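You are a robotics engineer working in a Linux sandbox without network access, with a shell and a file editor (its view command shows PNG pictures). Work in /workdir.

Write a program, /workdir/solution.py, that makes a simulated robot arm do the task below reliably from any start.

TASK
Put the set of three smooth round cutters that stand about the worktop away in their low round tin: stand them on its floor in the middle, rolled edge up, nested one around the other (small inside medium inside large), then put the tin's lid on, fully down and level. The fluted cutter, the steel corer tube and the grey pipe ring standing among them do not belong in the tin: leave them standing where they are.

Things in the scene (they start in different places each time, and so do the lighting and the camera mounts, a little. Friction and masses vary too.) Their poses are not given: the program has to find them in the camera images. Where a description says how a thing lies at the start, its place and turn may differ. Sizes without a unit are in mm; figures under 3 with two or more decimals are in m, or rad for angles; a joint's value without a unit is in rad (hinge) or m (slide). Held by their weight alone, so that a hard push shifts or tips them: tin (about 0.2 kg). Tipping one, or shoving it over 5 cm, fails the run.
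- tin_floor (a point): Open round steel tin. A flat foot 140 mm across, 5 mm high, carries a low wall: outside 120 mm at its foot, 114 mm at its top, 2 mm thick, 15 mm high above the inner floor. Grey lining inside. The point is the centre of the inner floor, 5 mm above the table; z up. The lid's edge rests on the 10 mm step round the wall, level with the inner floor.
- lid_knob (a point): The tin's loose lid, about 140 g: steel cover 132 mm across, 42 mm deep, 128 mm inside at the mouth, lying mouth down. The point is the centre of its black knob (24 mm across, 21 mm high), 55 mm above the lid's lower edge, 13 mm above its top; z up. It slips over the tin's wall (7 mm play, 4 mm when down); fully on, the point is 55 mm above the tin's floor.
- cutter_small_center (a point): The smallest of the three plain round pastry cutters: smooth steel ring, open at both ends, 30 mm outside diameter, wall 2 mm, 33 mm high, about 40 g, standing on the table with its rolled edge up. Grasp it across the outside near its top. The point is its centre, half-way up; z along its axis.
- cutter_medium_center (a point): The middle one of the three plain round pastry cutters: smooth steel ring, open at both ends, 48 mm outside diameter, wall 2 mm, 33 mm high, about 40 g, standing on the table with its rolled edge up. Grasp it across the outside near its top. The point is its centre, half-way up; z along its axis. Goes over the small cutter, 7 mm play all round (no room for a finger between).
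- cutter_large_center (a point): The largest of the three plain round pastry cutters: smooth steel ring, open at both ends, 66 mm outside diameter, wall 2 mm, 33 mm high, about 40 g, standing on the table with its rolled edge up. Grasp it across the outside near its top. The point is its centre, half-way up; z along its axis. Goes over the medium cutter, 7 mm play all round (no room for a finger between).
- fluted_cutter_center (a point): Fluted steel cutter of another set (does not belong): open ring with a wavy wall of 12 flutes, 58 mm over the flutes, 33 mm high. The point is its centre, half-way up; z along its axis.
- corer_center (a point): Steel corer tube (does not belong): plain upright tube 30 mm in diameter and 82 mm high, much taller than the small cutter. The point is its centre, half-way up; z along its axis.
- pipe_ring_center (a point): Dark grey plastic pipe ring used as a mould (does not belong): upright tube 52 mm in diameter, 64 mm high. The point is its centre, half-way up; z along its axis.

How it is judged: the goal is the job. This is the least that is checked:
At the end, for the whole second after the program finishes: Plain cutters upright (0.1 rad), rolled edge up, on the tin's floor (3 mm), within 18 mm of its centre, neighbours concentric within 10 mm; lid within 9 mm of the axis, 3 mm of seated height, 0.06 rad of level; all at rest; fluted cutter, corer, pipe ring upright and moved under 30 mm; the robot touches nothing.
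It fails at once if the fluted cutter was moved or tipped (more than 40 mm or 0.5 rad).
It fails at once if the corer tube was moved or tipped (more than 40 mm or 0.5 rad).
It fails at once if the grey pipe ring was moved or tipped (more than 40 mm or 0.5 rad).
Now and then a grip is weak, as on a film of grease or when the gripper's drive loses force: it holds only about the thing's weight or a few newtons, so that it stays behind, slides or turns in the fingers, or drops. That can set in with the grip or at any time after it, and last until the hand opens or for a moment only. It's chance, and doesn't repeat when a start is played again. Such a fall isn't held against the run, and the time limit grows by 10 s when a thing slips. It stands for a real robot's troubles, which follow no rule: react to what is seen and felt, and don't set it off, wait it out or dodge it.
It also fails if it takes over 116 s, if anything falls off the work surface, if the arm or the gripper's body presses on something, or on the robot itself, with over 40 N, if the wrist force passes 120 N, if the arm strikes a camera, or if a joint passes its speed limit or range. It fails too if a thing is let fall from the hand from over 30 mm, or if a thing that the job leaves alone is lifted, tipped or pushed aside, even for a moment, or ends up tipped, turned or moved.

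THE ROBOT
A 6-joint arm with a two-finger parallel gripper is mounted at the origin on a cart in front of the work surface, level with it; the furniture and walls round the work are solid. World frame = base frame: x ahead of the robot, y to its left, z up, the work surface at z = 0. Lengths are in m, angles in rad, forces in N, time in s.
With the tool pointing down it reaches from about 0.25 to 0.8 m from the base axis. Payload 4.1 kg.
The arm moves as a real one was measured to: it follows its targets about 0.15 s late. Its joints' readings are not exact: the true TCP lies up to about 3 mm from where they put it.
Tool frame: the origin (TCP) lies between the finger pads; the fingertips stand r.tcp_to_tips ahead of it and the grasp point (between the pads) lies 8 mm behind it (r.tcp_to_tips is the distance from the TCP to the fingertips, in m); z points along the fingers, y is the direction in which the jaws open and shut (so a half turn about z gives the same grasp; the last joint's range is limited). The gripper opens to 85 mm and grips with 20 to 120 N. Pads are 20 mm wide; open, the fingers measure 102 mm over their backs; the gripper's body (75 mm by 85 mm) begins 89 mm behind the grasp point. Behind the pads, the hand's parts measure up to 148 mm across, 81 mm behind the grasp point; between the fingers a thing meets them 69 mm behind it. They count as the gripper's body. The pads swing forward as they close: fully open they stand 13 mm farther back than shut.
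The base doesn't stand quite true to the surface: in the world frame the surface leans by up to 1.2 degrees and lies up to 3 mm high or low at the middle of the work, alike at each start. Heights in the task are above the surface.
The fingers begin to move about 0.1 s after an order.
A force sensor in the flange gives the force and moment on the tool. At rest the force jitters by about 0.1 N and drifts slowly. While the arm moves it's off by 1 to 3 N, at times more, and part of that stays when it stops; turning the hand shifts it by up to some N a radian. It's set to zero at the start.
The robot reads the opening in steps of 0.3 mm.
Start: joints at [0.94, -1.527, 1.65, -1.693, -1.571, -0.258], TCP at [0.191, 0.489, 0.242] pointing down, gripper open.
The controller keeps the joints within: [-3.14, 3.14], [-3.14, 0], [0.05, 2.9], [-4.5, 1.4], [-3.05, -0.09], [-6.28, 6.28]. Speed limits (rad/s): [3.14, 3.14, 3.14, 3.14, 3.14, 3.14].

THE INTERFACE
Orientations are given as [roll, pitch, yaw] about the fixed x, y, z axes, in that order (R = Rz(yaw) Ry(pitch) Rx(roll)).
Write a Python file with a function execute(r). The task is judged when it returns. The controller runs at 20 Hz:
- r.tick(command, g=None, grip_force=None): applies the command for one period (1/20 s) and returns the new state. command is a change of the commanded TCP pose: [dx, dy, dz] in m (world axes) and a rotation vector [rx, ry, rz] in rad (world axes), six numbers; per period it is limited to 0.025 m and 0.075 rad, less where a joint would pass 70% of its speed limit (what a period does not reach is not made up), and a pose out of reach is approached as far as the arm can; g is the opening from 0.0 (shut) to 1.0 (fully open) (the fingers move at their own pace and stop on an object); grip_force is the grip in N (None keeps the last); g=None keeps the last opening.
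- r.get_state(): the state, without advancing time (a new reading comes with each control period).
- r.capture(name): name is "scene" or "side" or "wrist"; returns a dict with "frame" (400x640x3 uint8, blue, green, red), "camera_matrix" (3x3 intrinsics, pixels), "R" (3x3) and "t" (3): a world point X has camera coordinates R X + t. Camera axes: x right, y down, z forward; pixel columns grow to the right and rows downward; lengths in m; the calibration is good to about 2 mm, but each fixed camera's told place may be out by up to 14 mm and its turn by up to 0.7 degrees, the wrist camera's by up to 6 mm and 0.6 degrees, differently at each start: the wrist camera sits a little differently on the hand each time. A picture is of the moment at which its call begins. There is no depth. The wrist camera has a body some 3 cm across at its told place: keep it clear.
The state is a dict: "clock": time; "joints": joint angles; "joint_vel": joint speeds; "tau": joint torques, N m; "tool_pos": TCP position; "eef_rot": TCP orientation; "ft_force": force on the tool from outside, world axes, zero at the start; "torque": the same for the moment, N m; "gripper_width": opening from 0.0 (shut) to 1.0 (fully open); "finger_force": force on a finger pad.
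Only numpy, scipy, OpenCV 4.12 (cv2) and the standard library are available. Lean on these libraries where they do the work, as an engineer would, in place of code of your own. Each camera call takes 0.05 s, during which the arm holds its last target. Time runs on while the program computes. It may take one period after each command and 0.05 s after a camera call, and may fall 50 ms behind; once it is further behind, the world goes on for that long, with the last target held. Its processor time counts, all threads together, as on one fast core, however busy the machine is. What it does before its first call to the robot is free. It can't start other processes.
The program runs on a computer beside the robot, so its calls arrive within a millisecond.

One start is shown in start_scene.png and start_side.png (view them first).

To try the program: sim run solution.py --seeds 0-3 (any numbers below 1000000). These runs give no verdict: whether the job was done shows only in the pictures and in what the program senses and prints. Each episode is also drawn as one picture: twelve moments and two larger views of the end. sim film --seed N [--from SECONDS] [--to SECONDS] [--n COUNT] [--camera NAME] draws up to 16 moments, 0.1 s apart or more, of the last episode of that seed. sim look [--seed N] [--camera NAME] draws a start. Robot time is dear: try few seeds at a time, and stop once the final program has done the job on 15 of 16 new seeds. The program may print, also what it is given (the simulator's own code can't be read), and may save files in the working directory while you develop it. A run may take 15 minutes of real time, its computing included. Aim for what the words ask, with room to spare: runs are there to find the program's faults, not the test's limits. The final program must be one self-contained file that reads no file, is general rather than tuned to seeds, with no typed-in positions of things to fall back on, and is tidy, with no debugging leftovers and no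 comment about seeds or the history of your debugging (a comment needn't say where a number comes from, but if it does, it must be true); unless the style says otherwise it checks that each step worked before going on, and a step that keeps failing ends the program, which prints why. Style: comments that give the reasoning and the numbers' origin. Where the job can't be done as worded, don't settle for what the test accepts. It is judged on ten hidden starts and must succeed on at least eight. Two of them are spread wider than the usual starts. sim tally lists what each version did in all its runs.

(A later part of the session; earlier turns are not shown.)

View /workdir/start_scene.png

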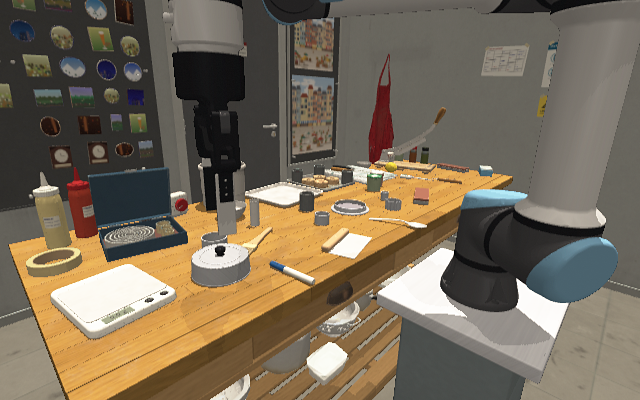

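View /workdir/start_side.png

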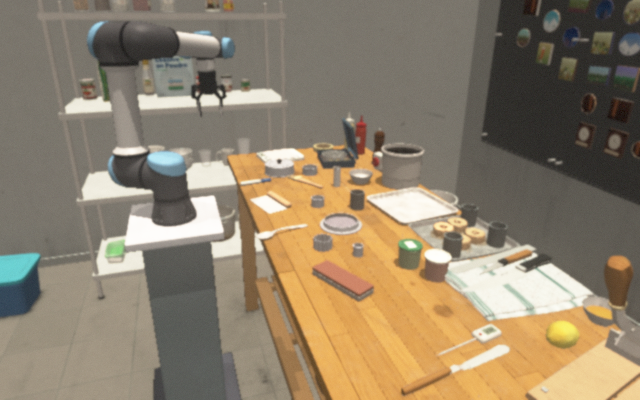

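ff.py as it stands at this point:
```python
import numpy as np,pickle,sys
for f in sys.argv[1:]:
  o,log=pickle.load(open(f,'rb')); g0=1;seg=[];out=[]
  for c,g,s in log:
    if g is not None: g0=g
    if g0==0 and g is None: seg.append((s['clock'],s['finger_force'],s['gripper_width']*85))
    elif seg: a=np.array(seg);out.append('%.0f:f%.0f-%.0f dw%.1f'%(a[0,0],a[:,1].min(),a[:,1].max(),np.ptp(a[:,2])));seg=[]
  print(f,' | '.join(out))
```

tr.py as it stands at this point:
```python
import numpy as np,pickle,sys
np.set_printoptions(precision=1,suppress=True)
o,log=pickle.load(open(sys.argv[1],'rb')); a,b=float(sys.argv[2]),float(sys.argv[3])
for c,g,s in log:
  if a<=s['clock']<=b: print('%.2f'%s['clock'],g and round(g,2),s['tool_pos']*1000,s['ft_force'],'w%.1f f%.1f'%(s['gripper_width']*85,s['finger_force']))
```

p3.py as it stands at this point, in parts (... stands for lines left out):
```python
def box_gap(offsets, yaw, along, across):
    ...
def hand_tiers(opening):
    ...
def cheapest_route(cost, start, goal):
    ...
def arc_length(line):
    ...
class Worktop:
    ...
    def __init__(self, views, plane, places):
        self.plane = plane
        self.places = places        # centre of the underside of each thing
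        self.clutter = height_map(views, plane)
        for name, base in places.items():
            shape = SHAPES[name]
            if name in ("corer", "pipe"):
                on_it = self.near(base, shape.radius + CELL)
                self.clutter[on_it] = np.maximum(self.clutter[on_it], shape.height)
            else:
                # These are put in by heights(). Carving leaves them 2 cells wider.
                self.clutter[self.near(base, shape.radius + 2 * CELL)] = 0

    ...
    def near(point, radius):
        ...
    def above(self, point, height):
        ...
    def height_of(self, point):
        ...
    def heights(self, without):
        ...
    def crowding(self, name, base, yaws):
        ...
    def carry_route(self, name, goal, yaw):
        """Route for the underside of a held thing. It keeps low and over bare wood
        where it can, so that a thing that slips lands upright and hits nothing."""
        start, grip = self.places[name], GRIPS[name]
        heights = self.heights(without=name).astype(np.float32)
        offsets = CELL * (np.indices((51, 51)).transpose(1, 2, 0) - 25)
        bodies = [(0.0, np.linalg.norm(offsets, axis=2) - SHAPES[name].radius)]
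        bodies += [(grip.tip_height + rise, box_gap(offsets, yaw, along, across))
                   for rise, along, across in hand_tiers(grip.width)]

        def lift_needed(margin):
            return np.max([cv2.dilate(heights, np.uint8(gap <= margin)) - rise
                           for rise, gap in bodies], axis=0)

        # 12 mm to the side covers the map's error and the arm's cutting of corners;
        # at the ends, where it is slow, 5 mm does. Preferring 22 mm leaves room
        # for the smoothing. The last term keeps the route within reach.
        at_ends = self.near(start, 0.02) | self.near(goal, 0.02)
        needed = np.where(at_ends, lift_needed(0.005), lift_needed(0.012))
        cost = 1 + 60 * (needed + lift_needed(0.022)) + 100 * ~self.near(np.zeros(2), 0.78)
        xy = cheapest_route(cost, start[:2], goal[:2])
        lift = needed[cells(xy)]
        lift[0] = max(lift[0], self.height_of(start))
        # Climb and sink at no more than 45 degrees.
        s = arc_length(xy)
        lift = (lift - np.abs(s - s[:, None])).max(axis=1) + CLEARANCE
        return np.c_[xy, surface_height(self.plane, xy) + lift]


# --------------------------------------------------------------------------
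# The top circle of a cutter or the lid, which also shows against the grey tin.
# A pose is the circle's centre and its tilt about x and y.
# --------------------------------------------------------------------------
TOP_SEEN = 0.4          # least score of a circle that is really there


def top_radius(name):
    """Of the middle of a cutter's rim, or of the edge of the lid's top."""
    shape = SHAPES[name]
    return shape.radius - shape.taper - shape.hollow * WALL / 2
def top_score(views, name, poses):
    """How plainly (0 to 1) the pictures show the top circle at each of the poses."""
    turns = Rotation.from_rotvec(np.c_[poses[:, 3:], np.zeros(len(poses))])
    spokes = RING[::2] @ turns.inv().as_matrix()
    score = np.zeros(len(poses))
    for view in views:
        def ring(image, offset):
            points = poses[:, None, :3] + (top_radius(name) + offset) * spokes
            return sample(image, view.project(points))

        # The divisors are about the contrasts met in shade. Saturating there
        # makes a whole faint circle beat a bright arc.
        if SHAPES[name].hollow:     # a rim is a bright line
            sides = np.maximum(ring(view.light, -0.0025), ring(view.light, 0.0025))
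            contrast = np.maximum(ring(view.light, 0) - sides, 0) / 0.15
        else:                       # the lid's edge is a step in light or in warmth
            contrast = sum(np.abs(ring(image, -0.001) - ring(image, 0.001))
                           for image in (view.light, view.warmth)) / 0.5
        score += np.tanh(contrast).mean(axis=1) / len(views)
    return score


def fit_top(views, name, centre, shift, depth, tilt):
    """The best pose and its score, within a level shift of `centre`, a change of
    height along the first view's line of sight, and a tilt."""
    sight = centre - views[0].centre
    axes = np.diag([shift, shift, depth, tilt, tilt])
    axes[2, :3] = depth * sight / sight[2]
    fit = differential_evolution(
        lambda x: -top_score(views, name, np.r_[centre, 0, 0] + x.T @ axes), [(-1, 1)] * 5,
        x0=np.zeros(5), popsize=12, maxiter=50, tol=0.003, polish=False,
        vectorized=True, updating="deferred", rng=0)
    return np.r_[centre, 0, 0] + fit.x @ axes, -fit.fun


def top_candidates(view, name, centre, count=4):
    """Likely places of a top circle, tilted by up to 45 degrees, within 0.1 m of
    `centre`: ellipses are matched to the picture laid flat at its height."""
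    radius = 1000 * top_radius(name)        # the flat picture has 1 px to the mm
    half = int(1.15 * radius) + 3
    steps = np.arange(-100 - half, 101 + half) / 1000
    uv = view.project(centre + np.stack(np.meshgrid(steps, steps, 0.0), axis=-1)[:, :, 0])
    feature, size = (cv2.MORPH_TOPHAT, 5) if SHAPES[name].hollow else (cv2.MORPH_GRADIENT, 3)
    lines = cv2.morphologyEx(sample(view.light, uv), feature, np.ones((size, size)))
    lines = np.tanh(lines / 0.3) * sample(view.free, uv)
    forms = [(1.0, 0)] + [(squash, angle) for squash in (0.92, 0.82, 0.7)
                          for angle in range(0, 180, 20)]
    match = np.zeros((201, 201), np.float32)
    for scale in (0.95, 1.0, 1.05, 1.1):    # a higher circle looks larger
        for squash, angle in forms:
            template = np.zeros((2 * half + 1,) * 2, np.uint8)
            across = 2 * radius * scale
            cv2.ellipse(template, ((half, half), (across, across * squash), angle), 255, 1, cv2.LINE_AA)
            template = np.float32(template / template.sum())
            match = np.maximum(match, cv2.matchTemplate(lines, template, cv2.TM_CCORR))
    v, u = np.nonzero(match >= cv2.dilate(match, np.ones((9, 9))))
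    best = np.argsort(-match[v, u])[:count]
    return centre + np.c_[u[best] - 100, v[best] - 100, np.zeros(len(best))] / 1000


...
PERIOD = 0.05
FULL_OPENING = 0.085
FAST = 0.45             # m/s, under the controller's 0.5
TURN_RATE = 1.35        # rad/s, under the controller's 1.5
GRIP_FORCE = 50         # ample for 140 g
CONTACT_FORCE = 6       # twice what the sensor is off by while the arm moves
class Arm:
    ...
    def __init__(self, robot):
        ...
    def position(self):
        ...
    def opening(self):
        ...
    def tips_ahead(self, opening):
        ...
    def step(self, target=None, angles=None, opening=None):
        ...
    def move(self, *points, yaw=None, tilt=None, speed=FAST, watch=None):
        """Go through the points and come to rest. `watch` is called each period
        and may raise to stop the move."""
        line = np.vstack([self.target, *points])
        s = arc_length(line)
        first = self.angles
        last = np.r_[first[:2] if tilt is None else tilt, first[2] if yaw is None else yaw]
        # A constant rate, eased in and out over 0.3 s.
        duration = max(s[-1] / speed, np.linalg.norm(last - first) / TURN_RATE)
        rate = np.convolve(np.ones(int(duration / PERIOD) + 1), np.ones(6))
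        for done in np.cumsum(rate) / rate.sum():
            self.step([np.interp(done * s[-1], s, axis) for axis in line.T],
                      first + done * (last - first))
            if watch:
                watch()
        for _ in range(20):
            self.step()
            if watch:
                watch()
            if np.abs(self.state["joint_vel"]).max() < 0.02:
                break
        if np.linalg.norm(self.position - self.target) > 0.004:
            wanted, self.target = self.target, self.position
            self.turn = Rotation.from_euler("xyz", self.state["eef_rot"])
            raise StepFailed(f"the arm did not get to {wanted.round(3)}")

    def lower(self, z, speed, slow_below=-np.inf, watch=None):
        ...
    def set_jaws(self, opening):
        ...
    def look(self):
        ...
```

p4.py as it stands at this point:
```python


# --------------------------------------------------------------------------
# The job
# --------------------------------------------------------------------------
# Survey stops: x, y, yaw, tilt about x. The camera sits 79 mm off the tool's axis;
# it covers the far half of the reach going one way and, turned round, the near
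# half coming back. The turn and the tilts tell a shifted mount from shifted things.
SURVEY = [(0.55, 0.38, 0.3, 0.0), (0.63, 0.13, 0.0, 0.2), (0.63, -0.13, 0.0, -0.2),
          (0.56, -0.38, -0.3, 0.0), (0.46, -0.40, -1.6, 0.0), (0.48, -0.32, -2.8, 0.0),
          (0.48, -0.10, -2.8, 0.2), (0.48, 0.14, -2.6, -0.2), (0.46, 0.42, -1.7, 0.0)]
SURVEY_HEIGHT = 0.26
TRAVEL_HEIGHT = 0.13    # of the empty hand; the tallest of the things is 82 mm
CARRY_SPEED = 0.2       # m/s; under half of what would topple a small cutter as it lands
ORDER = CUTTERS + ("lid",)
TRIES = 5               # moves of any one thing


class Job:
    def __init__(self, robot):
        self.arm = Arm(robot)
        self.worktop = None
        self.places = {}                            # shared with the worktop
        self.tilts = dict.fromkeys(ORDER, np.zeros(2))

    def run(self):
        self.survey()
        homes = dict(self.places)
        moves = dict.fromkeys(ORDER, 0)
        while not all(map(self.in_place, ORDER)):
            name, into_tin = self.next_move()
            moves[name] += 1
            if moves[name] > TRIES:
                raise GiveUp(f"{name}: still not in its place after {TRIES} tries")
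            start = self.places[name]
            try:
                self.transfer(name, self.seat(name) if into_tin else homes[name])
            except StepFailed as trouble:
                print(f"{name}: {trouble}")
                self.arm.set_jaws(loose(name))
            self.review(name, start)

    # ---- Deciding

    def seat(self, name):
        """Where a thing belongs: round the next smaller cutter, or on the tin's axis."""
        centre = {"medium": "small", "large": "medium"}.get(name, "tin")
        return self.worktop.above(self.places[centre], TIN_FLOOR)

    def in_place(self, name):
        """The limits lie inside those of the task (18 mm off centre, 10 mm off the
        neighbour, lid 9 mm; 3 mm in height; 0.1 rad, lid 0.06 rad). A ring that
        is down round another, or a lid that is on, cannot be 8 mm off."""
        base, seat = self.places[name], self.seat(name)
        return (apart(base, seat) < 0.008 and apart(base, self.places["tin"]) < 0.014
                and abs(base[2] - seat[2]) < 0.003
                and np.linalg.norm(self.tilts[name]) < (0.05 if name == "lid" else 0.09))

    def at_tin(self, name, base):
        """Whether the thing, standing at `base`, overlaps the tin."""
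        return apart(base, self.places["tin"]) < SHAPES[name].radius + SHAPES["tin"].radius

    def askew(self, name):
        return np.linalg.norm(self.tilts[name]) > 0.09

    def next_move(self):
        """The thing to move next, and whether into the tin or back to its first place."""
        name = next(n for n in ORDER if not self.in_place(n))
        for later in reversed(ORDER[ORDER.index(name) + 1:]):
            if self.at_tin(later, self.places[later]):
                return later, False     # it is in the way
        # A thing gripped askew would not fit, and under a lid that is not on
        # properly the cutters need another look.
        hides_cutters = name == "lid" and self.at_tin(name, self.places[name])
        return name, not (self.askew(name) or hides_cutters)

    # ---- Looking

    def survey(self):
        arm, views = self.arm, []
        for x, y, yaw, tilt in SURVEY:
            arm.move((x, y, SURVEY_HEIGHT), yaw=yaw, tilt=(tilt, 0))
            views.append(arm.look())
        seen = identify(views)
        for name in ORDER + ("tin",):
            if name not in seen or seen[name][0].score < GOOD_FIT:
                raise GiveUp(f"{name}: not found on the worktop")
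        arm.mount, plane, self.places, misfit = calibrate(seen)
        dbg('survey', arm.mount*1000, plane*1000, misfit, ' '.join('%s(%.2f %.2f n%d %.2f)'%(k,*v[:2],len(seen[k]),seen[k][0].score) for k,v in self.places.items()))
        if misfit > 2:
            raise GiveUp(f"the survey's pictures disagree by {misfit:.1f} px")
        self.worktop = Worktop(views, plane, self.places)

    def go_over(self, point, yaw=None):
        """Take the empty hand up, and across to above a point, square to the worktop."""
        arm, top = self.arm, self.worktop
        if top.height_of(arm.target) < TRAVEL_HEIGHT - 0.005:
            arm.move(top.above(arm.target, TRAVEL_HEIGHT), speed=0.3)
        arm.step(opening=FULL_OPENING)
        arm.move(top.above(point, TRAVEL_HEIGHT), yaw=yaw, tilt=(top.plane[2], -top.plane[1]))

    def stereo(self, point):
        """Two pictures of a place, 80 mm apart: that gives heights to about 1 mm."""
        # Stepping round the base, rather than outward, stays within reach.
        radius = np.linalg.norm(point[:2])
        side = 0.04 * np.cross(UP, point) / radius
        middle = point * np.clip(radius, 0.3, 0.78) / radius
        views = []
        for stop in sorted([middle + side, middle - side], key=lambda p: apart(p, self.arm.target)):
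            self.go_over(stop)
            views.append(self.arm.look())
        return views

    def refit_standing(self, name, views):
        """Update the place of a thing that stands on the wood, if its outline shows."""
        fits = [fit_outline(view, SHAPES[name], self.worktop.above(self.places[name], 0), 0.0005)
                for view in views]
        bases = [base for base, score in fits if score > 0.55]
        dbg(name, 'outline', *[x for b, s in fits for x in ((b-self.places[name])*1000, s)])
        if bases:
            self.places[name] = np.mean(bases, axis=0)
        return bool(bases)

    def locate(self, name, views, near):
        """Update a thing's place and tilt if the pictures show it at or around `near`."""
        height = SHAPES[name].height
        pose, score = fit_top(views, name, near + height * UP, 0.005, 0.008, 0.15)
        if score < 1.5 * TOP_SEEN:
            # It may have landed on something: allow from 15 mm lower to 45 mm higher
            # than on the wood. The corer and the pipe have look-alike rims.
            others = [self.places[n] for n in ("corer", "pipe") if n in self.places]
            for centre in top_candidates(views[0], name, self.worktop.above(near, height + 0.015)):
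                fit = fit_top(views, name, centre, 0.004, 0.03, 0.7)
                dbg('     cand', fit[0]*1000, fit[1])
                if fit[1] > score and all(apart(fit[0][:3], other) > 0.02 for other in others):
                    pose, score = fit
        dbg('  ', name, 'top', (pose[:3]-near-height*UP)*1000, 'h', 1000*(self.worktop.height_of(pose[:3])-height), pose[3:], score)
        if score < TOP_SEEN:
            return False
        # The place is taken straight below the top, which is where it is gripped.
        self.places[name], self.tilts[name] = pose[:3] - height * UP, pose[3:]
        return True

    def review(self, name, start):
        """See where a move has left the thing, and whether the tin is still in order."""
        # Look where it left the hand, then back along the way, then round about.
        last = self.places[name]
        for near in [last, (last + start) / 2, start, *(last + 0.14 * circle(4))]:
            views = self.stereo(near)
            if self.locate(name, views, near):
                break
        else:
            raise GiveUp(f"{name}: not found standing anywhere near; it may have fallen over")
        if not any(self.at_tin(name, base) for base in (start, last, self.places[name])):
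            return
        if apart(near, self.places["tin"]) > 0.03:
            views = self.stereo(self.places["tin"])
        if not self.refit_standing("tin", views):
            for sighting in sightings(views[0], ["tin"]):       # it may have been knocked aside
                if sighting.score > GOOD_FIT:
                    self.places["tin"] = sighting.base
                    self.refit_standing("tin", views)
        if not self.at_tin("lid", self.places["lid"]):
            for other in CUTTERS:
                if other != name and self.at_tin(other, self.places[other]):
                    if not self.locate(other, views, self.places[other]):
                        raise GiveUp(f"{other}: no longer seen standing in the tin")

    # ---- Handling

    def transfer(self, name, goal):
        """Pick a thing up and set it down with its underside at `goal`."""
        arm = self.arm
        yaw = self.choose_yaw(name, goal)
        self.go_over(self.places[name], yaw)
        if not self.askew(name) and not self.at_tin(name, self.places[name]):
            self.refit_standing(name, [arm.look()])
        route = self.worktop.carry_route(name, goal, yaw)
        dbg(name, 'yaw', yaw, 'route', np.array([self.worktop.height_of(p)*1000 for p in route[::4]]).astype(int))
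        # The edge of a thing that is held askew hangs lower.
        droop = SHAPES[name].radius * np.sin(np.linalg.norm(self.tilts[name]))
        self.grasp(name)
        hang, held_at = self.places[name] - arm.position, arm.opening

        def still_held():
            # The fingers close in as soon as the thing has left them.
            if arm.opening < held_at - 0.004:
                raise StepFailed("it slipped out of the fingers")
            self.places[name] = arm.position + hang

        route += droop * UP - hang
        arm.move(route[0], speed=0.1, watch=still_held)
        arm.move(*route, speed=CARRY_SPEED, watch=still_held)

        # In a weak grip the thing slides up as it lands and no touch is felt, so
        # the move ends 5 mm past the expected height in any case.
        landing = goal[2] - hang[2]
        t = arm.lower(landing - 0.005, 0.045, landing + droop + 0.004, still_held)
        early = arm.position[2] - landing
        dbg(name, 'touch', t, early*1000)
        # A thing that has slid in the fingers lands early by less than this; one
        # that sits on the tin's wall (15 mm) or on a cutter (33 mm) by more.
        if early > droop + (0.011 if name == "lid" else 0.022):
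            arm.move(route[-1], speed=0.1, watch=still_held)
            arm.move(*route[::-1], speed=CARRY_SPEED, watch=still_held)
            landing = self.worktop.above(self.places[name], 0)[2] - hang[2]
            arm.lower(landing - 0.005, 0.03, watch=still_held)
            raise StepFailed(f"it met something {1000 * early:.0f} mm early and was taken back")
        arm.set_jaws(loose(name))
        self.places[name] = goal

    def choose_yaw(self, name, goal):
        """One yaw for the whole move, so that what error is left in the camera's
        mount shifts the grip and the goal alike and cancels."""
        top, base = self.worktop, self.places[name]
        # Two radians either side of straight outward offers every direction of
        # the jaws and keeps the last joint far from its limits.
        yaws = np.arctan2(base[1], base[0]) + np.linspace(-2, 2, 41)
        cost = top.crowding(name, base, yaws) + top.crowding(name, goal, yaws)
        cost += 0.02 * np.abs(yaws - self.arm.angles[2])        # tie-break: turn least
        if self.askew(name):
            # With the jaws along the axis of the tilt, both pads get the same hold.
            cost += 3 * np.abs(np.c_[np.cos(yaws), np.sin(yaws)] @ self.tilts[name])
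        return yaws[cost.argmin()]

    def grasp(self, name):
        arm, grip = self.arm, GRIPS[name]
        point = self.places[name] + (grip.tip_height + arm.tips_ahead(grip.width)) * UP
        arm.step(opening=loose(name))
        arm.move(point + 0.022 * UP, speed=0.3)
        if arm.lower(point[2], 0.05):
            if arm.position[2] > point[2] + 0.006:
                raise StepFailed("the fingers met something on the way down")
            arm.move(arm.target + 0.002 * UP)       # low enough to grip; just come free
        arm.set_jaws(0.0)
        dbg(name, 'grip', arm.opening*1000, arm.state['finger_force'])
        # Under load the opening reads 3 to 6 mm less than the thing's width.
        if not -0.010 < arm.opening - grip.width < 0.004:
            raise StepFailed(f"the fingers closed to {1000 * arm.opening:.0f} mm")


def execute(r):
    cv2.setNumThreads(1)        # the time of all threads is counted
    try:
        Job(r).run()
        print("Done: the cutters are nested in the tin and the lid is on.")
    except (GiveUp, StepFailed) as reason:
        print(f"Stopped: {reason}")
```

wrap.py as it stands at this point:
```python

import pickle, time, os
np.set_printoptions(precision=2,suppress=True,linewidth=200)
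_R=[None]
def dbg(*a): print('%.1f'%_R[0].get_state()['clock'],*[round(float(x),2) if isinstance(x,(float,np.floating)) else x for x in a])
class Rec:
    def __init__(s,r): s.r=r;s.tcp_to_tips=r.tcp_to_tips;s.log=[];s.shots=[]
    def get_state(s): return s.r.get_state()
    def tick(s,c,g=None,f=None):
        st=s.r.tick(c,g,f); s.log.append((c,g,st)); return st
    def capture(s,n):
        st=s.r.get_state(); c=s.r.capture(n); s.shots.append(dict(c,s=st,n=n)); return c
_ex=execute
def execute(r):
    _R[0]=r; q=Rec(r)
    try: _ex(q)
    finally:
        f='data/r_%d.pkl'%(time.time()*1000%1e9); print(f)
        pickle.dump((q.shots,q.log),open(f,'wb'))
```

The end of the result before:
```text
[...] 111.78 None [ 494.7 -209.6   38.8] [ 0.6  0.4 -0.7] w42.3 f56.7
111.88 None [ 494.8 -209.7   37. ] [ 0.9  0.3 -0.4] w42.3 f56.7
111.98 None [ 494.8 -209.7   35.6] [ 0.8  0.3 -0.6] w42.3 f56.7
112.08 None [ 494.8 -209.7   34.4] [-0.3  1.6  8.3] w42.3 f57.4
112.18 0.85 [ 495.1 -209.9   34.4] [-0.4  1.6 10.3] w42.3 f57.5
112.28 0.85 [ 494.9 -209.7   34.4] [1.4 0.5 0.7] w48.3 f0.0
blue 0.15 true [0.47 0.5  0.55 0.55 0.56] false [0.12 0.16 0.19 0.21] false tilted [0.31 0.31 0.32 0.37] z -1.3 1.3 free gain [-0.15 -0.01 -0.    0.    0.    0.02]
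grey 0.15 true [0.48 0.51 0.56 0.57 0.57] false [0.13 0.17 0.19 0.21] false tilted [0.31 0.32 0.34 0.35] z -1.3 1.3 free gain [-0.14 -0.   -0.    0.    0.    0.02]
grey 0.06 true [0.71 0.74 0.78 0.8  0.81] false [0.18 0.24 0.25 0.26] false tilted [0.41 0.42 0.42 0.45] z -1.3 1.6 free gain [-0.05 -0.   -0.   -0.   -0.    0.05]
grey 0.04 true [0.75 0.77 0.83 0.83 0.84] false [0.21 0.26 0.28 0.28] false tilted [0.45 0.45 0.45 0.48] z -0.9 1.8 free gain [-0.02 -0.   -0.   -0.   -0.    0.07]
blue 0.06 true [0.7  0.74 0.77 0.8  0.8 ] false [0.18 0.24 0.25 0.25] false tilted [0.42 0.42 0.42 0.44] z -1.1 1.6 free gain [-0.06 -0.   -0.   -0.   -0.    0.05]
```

```bash
cd /workdir; cat p1.py p2.py p3.py p4.py > src.py; python3 - <<'E'
s=open('src.py').read()
def rep(a,b):
    global s
    assert s.count(a)==1,(s.count(a),a); s=s.replace(a,b)
def between(a,b,new):
    global s
    i=s.index(a);j=s.index(b,i); s=s[:i]+new+s[j:]
rep("/ 0.15\n        else","/ 0.06\n        else")
rep("The divisors are about the contrasts met in shade.","The divisors are a little under the contrasts met in shade.")
rep("TOP_SEEN = 0.4          # least score of a circle that is really there",
    "TOP_SEEN = 0.55         # real rims score over 0.7 even in deep shade, chance fits under 0.5")
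between("    fit = differential_evolution(","def top_candidates",'''
    def cost(x):
        return -top_score(views, name, np.r_[centre, 0, 0] + x.T @ axes)

    # The peak is only about a millimetre wide, so the evolution starts from the
    # best of many draws, most of them near the middle of the range.
    draws = np.random.default_rng(0).triangular(-1, 0, 1, (1500, 5))
    fit = differential_evolution(cost, [(-1, 1)] * 5, init=draws[cost(draws.T).argsort()[:60]],
                                 maxiter=50, tol=0.003, polish=False, vectorized=True,
                                 updating="deferred", rng=0)
    return np.r_[centre, 0, 0] + fit.x @ axes, -fit.fun


''')
rep("np.tanh(lines / 0.3)","np.tanh(lines / (0.1 if SHAPES[name].hollow else 0.3))")
rep("def top_candidates(view, name, centre, count=4)","def top_candidates(view, name, centre, count=3)")
rep('''        where it can, so that a thing that slips lands upright and hits nothing."""''','''        where it can, so that a thing that slips lands upright and hits nothing.
        Also returns for each point whether there is room to set the thing down."""''')
rep('''        cost = 1 + 60 * (needed + lift_needed(0.022))''','''        generous = lift_needed(0.022)
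        cost = 1 + 60 * (needed + generous)''')
rep("return np.c_[xy, surface_height(self.plane, xy) + lift]","return np.c_[xy, surface_height(self.plane, xy) + lift], generous[cells(xy)] <= 0")
rep('''        self.plane = plane
''','''        self.plane = plane
        self.tilt = np.array([plane[2], -plane[1]])     # about x and y
''')
between("        # A constant rate, eased","        rate = np.convolve",'''        # A constant rate, eased in and out over 0.3 s. The last joint has to make
        # up for the base's swing as well as turn the hand; the controller allows
        # it 70 % of 3.14 rad/s.
        turn = np.linalg.norm(last - first)
        duration = max(s[-1] / speed, turn / TURN_RATE, (turn + s[-1] / 0.33) / 2.0)
''')
between("            wanted, self.target = ","\n    def lower",'''            raise GiveUp(f"the arm cannot get to {self.target.round(3)}")
''')

rep('''        self.tilts = dict.fromkeys(ORDER, np.zeros(2))
''','''        self.askew = {}     # tilts of the things that do not stand flat on the wood or in the tin
''')
rep("self.places = {}                            #","self.places = {}    #")
rep('''        homes = dict(self.places)
''','''        self.homes = dict(self.places)
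''')
rep('''        self.askew = {} ''','''        self.homes = {}     # where the things were found, and so have room
        self.askew = {} ''')
rep("else homes[name]","else self.homes[name]")
between("    def in_place","    def at_tin",'''    def in_place(self, name):
        """Standing flat, and inside the task's limits: 18 mm off centre, 10 mm off the
        neighbour, 9 mm for the lid. A ring that is down round another, or a lid
        that is on, cannot be 8 mm off."""
        base = self.places[name]
        return (name not in self.askew and apart(base, self.seat(name)) < 0.008
                and apart(base, self.places["tin"]) < 0.014)

''')
between("    def askew(","    def next_move","")
rep("not (self.askew(name) or hides_cutters)","not (name in self.askew or hides_cutters)")
rep("tilt=(top.plane[2], -top.plane[1])","tilt=top.tilt")
rep("that gives heights to about 1 mm","that gives heights to a few mm")
between("    def locate","    def review",'''    def locate(self, name, views, near):
        """Update how a thing stands, if the pictures show it at or around `near`."""
        top, shape = self.worktop, SHAPES[name]
        expected = top.above(near, self.at_tin(name, near) * TIN_FLOOR + shape.height)
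        pose, score = fit_top(views, name, expected, 0.005, 0.008, 0.15)
        if score < TOP_SEEN + 0.05:
            # It may have landed on something: allow from 15 mm lower to 45 mm higher
            # than on the wood. The corer and the pipe have look-alike rims, and
            # the tin's foot an edge like the lid's.
            others = [self.places[n] for n in ("corer", "pipe") if n in self.places]
            for pair in (views, views[::-1]):
                for centre in top_candidates(pair[0], name, top.above(near, shape.height + 0.015)):
                    fit, fit_score = fit_top(pair, name, centre, 0.004, 0.03, 0.8)
                    base = fit[:3] - shape.height * UP
                    dbg('     cand', fit*1000, fit_score)
                    if (fit_score > score and all(apart(base, other) > 0.02 for other in others)
                            and (shape.hollow or has_knob(pair[0], base))):
                        pose, score = fit, fit_score
        dbg('  ', name, 'top', (pose[:3]-expected)*1000, pose[3:]-top.tilt, score)
        if score < TOP_SEEN:
            return False

        # The place is taken straight below the top, which is where it is gripped.
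        base, tilt = pose[:3] - shape.height * UP, pose[3:] - top.tilt
        # It can stand flat clear of the tin, or on the tin's floor: inside the wall
        # (58 mm radius), or, the lid, round it (4 mm play); 2 mm are added for error.
        play = 0.058 - shape.radius if shape.hollow else 0.004
        on_floor = apart(base, self.places["tin"]) < play + 0.002
        # Resting on the wall or on a cutter lifts one side by 15 mm or more: the
        # middle by 7.5 mm, and the edge by as much again. Both are measured to
        # about 2 mm. If it stands flat, the height is known better than measured.
        flat = ((on_floor or not self.at_tin(name, base))
                and top.height_of(base) < on_floor * TIN_FLOOR + 0.006
                and np.linalg.norm(tilt) * shape.radius < (0.005 if shape.hollow else 0.004))
        self.askew.pop(name, None)
        if not flat:
            self.askew[name] = tilt
        self.places[name] = top.above(base, on_floor * TIN_FLOOR) if flat else base
        return True

''')
between("    def transfer","    def choose_yaw",'''    def transfer(self, name, goal):
        """Pick a thing up and set it down with its underside at `goal`."""
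        arm = self.arm
        self.go_over(self.places[name], self.choose_yaw(name, goal))
        if name not in self.askew and not self.at_tin(name, self.places[name]):
            self.refit_standing(name, [arm.look()])
        self.grasp(name)
        load = Load(arm, self.worktop, name, self.askew.get(name, 0.0))
        load.carry(goal)
        if not load.land(goal):
            load.carry(self.homes[name])
            load.land(self.homes[name])
            raise StepFailed("it met something on the way down and was taken back")
        arm.set_jaws(loose(name))

''')
rep("if self.askew(name):","if name in self.askew:")
rep("@ self.tilts[name]","@ self.askew[name]")
between("        # Under load the opening reads","def execute",'''        if not -SQUEEZE < arm.opening - grip.width < 0.004:
            raise StepFailed(f"the fingers closed to {1000 * arm.opening:.0f} mm")


''')
rep('''TRIES = 5               # moves of any one thing
''','''TRIES = 6               # moves of any one thing
SQUEEZE = 0.011         # under load the opening reads up to 6 mm short; this much means empty


class Load:
    """A thing in the hand."""

    def __init__(self, arm, worktop, name, tilt):
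        self.arm, self.worktop, self.name = arm, worktop, name
        self.hang = worktop.places[name] - arm.position     # from the TCP to its underside
        # Held askew, its edge hangs lower by this.
        self.droop = SHAPES[name].radius * np.sin(np.linalg.norm(tilt))
        self.weak = False
        self.untouched = 0      # periods for which the pads have felt nothing

    def check(self):
        """Follow the thing and feel the grip; called every period."""
        force = self.arm.state["finger_force"]
        # Holding even a cutter's 0.4 N takes a few tenths of a newton on a pad.
        self.untouched = self.untouched + 1 if force < 0.02 else 0
        if self.arm.opening < GRIPS[self.name].width - SQUEEZE or self.untouched > 5:
            raise Dropped("it slipped out of the fingers")
        self.weak |= force < GRIP_FORCE / 4
        if not self.untouched:
            self.worktop.places[self.name] = self.arm.position + self.hang

    def carry(self, goal):
        """Take it to above `goal`. Once the grip has felt weak it may have slid, and
        may yet drop, so it is set down at the first place with room, to be gripped anew."""
        arm = self.arm
        route, roomy = self.worktop.carry_route(self.name, goal, arm.angles[2])
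        route += self.droop * UP - self.hang
        # There is also room where it stands on the wood now.
        roomy[0] |= self.worktop.height_of(self.worktop.places[self.name]) < TIN_FLOOR / 2

        def stop():
            self.check()
            return self.weak and roomy[np.linalg.norm((route - arm.target)[:, :2], axis=1).argmin()]

        if not (arm.move(route[0], speed=0.1, stop=stop)
                and arm.move(*route, speed=CARRY_SPEED, stop=stop)):
            self.land(self.worktop.above(arm.target + self.hang, 0))
            raise StepFailed("the grip went weak, so it was set down")

    def land(self, goal):
        """Lower it until it is felt to land. Returns whether that was at `goal`."""
        # In a weak grip the thing slides up as it lands and no touch is felt, so
        # the move ends 5 mm past the expected height in any case.
        landing = goal[2] - self.hang[2]
        self.arm.lower(landing - 0.005, 0.045, landing + self.droop + 0.004, self.check)
        early = self.arm.position[2] - landing - self.droop
        dbg(self.name, 'touch', early*1000, self.weak)
        # Having slid in the fingers it lands early by at most what the pads covered
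        # (16 mm; 7 mm below the knob's middle). A cutter in its way makes that
        # 33 mm, and the tin's wall under the lid 15 mm.
        return early < (0.011 if self.name == "lid" else 0.022)
'''.replace('Dropped','StepFailed'))
between("    def move(","        line = np.vstack([self.target",'''    def move(self, *points, yaw=None, tilt=None, speed=FAST, stop=lambda: False):
        """Go through the points and come to rest. `stop` is asked every period
        whether to halt early. Returns whether the end was reached."""
''')
between("        for done in np.cumsum(rate)","            if np.abs(self.state[\"joint_vel\"])",'''        finished = True
        for done in np.cumsum(rate) / rate.sum():
            if stop():
                finished = False
                break
            self.step([np.interp(done * s[-1], s, axis) for axis in line.T],
                      first + done * (last - first))
        for waited in range(20):
            self.step()
            stop()
''')
rep('if np.abs(self.state["joint_vel"])','if waited >= 3 and np.abs(self.state["joint_vel"])')
rep('''{self.target.round(3)}")
''','''{self.target.round(3)}")
        return finished
''')
open('src.py','w').write(s)
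E
cat > build.sh <<'E'
cat src.py wrap.py > dev.py; grep -v '^ *dbg(' src.py > solution.py
E
sh build.sh; sim run dev.py --seeds 0,3,7,8
```

```text
seed 0: ran (70.73 s, 0.78 s of it while the program computed)
  peaks (forces smoothed over 0.04 s; joint_speed as a share of its limit): {'wrist_N': 16.5, 'joint_speed': 0.55}
  printed:
    12.5 survey [ -3.29  -3.02  -0.84  -2.37 -10.75  14.46] [  1.86 -12.17   5.96] 0.33 small(0.62 -0.02 n6 0.94) medium(0.49 -0.46 n4 0.93) large(0.47 -0.38 n4 0.83) tin(0.49 -0.21 n7 0.97) lid(0.35 0.29 n4 0.96) corer(0.47 -0.05 n5 0.92) pipe(0.66 0.11 n5 0.88)
    15.8 small outline [ 1.14 -0.04  0.02] 0.82
    18.0 small grip 25.03 50.9
    22.5 small touch 0.09 False
    25.4    small top [ 1.    0.28 -4.07] [-0.04  0.03] 0.93
    25.4 tin outline [ 0.91  0.48 -1.04] 0.77 [ 0.63  0.3  -1.22] 0.8
    26.7 medium outline [ 0.98 -0.49 -0.19] 0.71
    28.9 medium grip 44.01 50.93
    33.8 medium touch 0.78 False
    36.7    medium top [ 0.47 -1.35 -5.35] [-0.02  0.01] 0.93
    36.7 tin outline [-0.13 -0.41  0.13] 0.85 [ 0.16 -0.34  0.45] 0.85
    36.7    small top [-0.08  0.13 -2.18] [-0.09  0.02] 0.94
    37.8 large outline [ 1.18 -0.44 -0.28] 0.71
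    40.2 large grip 63.28 10.88
    41.2 large touch -4.8 True
    large: the grip went weak, so it was set down
    44.1    large top [ 0.14 -1.01 -7.97] [-0.05  0.04] 0.94
    44.8 large outline [ 0.43  0.79 -0.27] 0.73
    47.0 large grip 60.69 53.45
    51.0 large touch 0.29 False
    53.9    large top [ 0.94 -1.18 -4.44] [0.01 0.02] 0.95
    53.9 tin outline [-0.17 -0.04 -0.14] 0.86 [0.17 0.03 0.13] 0.87
    53.9    small top [-0.12 -0.29 -2.63] [-0.08  0.05] 0.94
    53.9    medium top [ 1.06  1.11 -1.24] [-0.    0.01] 0.93
    56.2 lid outline [-0.36 -0.69  0.72] 0.87
    58.3 lid grip 18.12 50.55
    66.6 lid touch -1.57 False
    69.4    lid top [-0.42 -0.77 -0.7 ] [-0.   -0.02] 0.71
    69.4 tin outline [-1.03  0.1   0.76] 0.5 [-1.13 -0.12  0.76] 0.56
    Done: the cutters are nested in the tin and the lid is on.
    data/r_217198592.pkl
seed 3: ran (67.94 s, 0.74 s of it while the program computed)
  peaks (forces smoothed over 0.04 s; joint_speed as a share of its limit): {'wrist_N': 16.58, 'joint_speed': 0.46}
  printed:
    12.5 survey [-1.32 -0.96  1.83 -1.28 -7.85 17.44] [  1.36 -15.47   7.77] 0.38 small(0.47 -0.08 n6 0.94) medium(0.61 -0.00 n6 0.94) large(0.49 -0.46 n4 0.89) tin(0.40 0.31 n4 0.98) lid(0.61 -0.24 n5 0.97) corer(0.60 0.11 n4 0.90) pipe(0.51 0.37 n4 0.89)
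    14.5 small outline [-0.65 -0.11  0.  ] 0.84
    16.7 small grip 25.03 50.48
    21.8 small touch 0.13 False
    24.8    small top [ 0.08 -0.88  0.75] [-0.01  0.04] 0.8
    24.8 tin outline [-0.76 -0.19 -0.86] 0.85 [-0.94  0.12 -1.16] 0.82
    26.4 medium outline [-0.53  0.37 -0.14] 0.77
    28.6 medium grip 43.15 51.46
    34.0 medium touch 0.35 False
    36.9    medium top [ 0.36  0.28 -1.26] [0.05 0.03] 0.78
    36.9 tin outline [0.13 0.08 0.07] 0.83 [-0.08  0.37 -0.06] 0.84
    36.9    small top [-0.11  0.96 -2.25] [ 0.1  -0.03] 0.79
    39.4 large outline [ 0.02  0.09 -0.31] 0.72
    41.6 large grip 62.71 53.2
    50.3 large touch 0.9 False
    53.2    large top [ 0.25 -0.69 -1.13] [0.01 0.02] 0.84
    53.2 tin outline [ 0.09 -0.18  0.1 ] 0.84 [-0.12  0.13 -0.11] 0.83
    53.2    small top [ 0.29  0.2  -3.32] [ 0.05 -0.09] 0.81
    53.3    medium top [ 0.19  0.42 -3.24] [ 0.01 -0.05] 0.83
    55.3 lid outline [-0.39 -0.28 -0.53] 0.84
    57.4 lid grip 18.12 50.91
    63.7 lid touch 0.28 False
    66.6    lid top [ 0.41  1.7  -1.68] [-0.02 -0.  ] 0.63
    66.6 tin outline [0.32 0.24 0.85] 0.56 [0.25 0.5  1.02] 0.49
    Done: the cutters are nested in the tin and the lid is on.
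    data/r_217174828.pkl
seed 7: ran (60.26 s, 0.76 s of it while the program computed)
  peaks (forces smoothed over 0.04 s; joint_speed as a share of its limit): {'wrist_N': 17.18, 'joint_speed': 0.53}
  printed:
    12.5 survey [ 1.41 -0.32 -0.38 -5.06 -0.71 13.39] [  1.96 -12.94   7.56] 0.29 small(0.41 0.39 n4 0.95) medium(0.40 -0.36 n3 0.93) large(0.57 -0.07 n6 0.92) tin(0.61 0.09 n5 0.98) lid(0.54 -0.20 n5 0.97) corer(0.55 -0.37 n4 0.83) pipe(0.49 0.02 n5 0.96)
    13.8 small outline [-0.09 -0.11 -0.04] 0.88
    15.9 small grip 26.18 49.96
    21.0 small touch -1.15 False
    23.9    small top [ 0.04 -0.12 -1.19] [0.04 0.01] 0.72
    23.9 tin outline [-0.42  0.53 -1.36] 0.78 [-0.23  0.27 -0.95] 0.78
    25.7 medium outline [ 0.24 -0.48 -0.26] 0.77
    27.8 medium grip 44.3 49.88
    33.9 medium touch -0.52 False
    36.8    medium top [ 0.31 -1.3  -1.51] [-0.01 -0.  ] 0.61
    36.8 tin outline [ 0.36 -0.15  0.27] 0.84 [ 0.22  0.05 -0.02] 0.81
    36.8    small top [-0.28 -0.05 -2.18] [-0.09  0.04] 0.91
    38.6 large outline [ 0.7   0.07 -0.29] 0.83
    40.7 large grip 61.56 51.65
    44.8 large touch -0.25 False
    47.7    large top [ 1.88 -0.5  -0.29] [0.01 0.03] 0.7
    47.7 tin outline [ 0.61 -0.02 -0.14] 0.81 [0.52 0.12 0.16] 0.82
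    47.7    small top [ 0.79  0.03 -1.16] [-0.01  0.01] 0.89
    47.7    medium top [ 0.83  0.27 -1.86] [0.07 0.09] 0.95
    49.1 lid outline [ 1.33  0.58 -0.58] 0.86
    51.2 lid grip 18.12 50.71
    56.1 lid touch -0.73 False
    58.9    lid top [ 0.61 -0.89 -1.74] [0.02 0.01] 0.77
    58.9 tin outline [-0.31 -0.12  0.87] 0.46 [-0.24 -0.06  0.86] 0.55
    Done: the cutters are nested in the tin and the lid is on.
    data/r_217165372.pkl
seed 8: ran (65.93 s, 0.68 s of it while the program computed)
  peaks (forces smoothed over 0.04 s; joint_speed as a share of its limit): {'wrist_N': 14.55, 'joint_speed': 0.51}
  printed:
    12.4 survey [ 0.62 -0.46 -0.77 -3.75 -2.06 25.08] [  2.7  -15.33   5.72] 0.37 small(0.59 -0.03 n6 0.91) medium(0.33 -0.30 n2 0.85) large(0.55 -0.37 n6 0.92) tin(0.56 0.16 n5 0.97) lid(0.45 -0.26 n6 0.95) corer(0.49 0.01 n5 0.86) pipe(0.67 0.11 n5 0.85)
    14.3 small outline [ 0.34  1.25 -0.04] 0.92
    16.5 small grip 25.31 51.14
    20.4 small touch 0.38 False
    23.3    small top [ 0.34 -0.64  0.29] [ 0.01 -0.01] 0.99
    23.3 tin outline [-0.2   0.59 -0.94] 0.83 [-0.21  1.08 -1.09] 0.86
    25.3 medium outline [-0.32 -0.13 -0.17] 0.83
    27.4 medium grip 44.01 49.28
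    35.7 medium touch 0.68 False
    38.6    medium top [ 0.83 -2.04  0.41] [ 0.05 -0.  ] 0.96
    38.6 tin outline [ 0.13 -0.32  0.36] 0.91 [-0.1   0.09  0.04] 0.88
    38.6    small top [-0.01 -0.16  0.39] [ 0.01 -0.02] 1.0
    40.6 large outline [ 0.3  -0.19 -0.36] 0.81
    42.7 large grip 62.42 53.12
    48.5 large touch 1.49 False
    51.4    large top [ 1.33 -1.31 -0.59] [0.02 0.04] 0.93
    51.4 tin outline [-0.03 -0.57  0.04] 0.89 [-0.16 -0.12 -0.04] 0.88
    51.4    small top [-0.15  0.07 -0.42] [ 0.1  -0.01] 0.85
    51.4    medium top [-0.55  0.45 -2.9 ] [-0.01  0.09] 0.94
    53.0 lid outline [ 0.41 -0.06 -0.64] 0.89
    55.1 lid grip 17.83 50.56
    61.8 lid touch -4.62 False
    64.6    lid top [ 0.06 -0.98 -0.23] [ 0.   -0.03] 0.83
    64.6 tin outline [-0.14 -0.16  0.7 ] 0.54 [-0.23  0.04  0.73] 0.51
    Done: the cutters are nested in the tin and the lid is on.
    data/r_217182986.pkl
seed 0 drawn, picture: /workdir/pics/film_21_0.png
seed 3 drawn, picture: /workdir/pics/film_21_3.png
seed 7 drawn, picture: /workdir/pics/film_21_7.png
seed 8 drawn, picture: /workdir/pics/film_21_8.png
4 run
```

View /workdir/pics/film_21_8.png

```bash
cd /workdir; python3 ff.py data/r_2171*; python3 tr.py data/r_217182986.pkl 60.6 62; python3 - <<'E'
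import cv2,numpy as np,pickle
im=[]
for f,ts in (('217165372',(23.8,36.1,36.7,47.6)),('217174828',(65.8,66.5)),('217182986',(63.8,64.5)),('217198592',(68.7,69.3,56.1,37.7))):
  o,_=pickle.load(open(f'data/r_{f}.pkl','rb'))
  for t in ts:
    c=min(o,key=lambda c:abs(c['s']['clock']-t)); im.append(cv2.resize(c['frame'][70:330,170:460],(480,430),interpolation=cv2.INTER_CUBIC))
cv2.imwrite('m.png',np.vstack([np.hstack(im[i:i+4]) for i in range(0,len(im),4)]))
E
```

View /workdir/m.png

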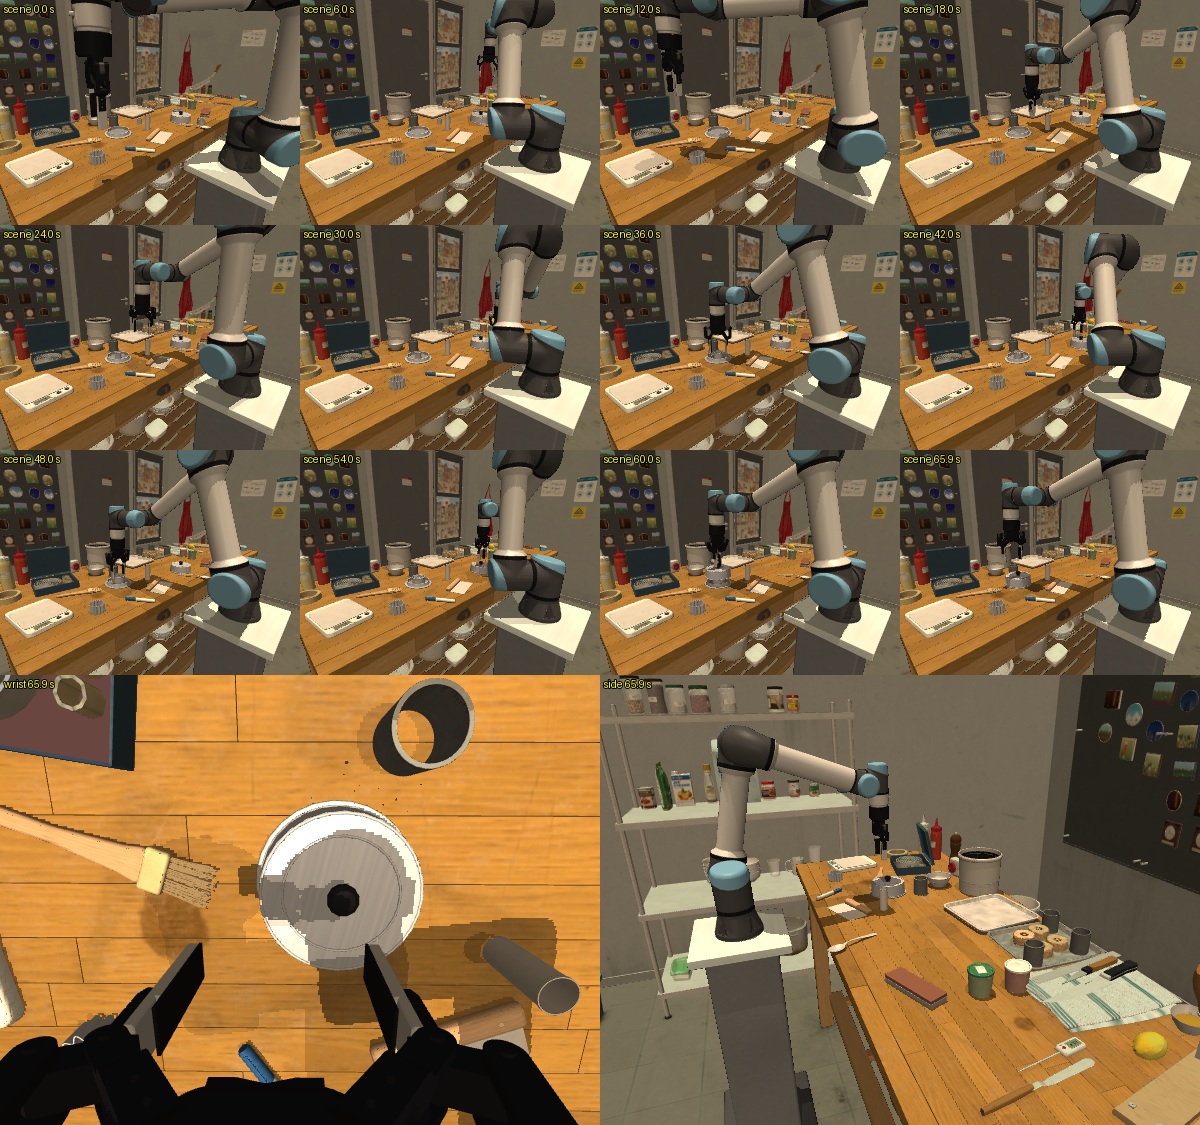

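```text
data/r_217165372.pkl 16:f49-50 dw0.0 | 28:f50-52 dw0.3 | 41:f52-55 dw0.3 | 51:f50-52 dw0.0
data/r_217174828.pkl 17:f50-51 dw0.0 | 29:f51-53 dw0.0 | 42:f53-56 dw0.3 | 57:f50-52 dw0.0
data/r_217182986.pkl 17:f51-52 dw0.0 | 28:f49-52 dw0.3 | 43:f53-56 dw0.3 | 55:f27-49 dw2.0
data/r_217198592.pkl 18:f50-52 dw0.0 | 29:f51-52 dw0.0 | 40:f14-16 dw0.0 | 47:f53-56 dw0.0 | 58:f50-51 dw0.0
60.62 None [557.6 159.4  78.5] [-1.4  4.  -1. ] w19.8 f28.5
60.67 None [557.6 159.4  76.3] [-2.1  4.5 -1.7] w19.8 f28.5
60.72 None [557.5 159.4  74.3] [-1.4  4.3 -1.2] w19.8 f28.5
60.77 None [557.5 159.4  72.9] [-1.6  4.1 -1.1] w19.8 f28.5
60.82 None [557.5 159.4  71.9] [-1.2  4.2 -1. ] w19.8 f28.5
60.87 None [557.5 159.4  71.1] [-0.9  3.8 -1.2] w19.8 f28.5
60.92 None [557.5 159.4  70.4] [-1.6  4.2 -0.7] w19.8 f28.5
60.97 None [557.6 159.4  69.8] [-1.4  3.7 -0.6] w19.8 f28.5
61.02 None [557.6 159.4  69.1] [-0.9  3.8 -0.9] w19.8 f28.5
61.07 None [557.6 159.4  68.5] [-0.6  4.4 -0.4] w19.8 f28.5
61.12 None [557.6 159.4  67.9] [-1.   4.5 -0.7] w19.8 f28.5
61.17 None [557.6 159.4  67.3] [-1.3  4.6 -0.5] w19.8 f28.5
61.22 None [557.6 159.4  66.7] [-1.8  4.3  2.7] w19.8 f28.8
61.27 None [557.7 159.4  66.3] [-1.7  4.   3.2] w19.8 f29.1
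61.32 None [557.8 159.4  65.8] [-1.6  4.2  3.2] w19.8 f29.4
61.37 None [557.8 159.4  65.3] [-1.7  4.3  3.9] w19.8 f29.7
61.42 None [557.8 159.4  64.7] [-1.4  4.6  3.7] w19.8 f30.0
61.47 None [557.9 159.4  64.1] [-1.6  4.6  4.2] w19.8 f30.4
61.52 None [557.9 159.5  63.5] [-1.3  4.6  3.7] w19.8 f30.7
61.57 None [557.9 159.5  62.9] [-1.4  4.6  3.4] w19.8 f31.0
61.62 None [557.8 159.5  62.5] [-1.5  4.5  3.1] w19.8 f31.3
61.67 None [557.8 159.5  62.2] [-1.4  4.4  3.2] w19.8 f31.5
61.72 None [557.8 159.5  62. ] [-1.4  4.1  3.1] w19.8 f31.6
61.77 None [557.8 159.5  62. ] [-1.8  4.2  3.4] w19.8 f31.6
61.82 0.56 [557.8 159.5  61.9] [-2.   3.9  3.3] w19.8 f31.6
61.87 0.56 [557.9 159.5  61.9] [-1.8  4.2  3.4] w19.8 f31.7
61.92 0.56 [557.7 159.4  61.7] [-1.9  4.  -0.3] w25.9 f0.0
61.97 0.56 [557.6 159.4  61.6] [-1.5  4.2 -0.3] w33.4 f0.0
```

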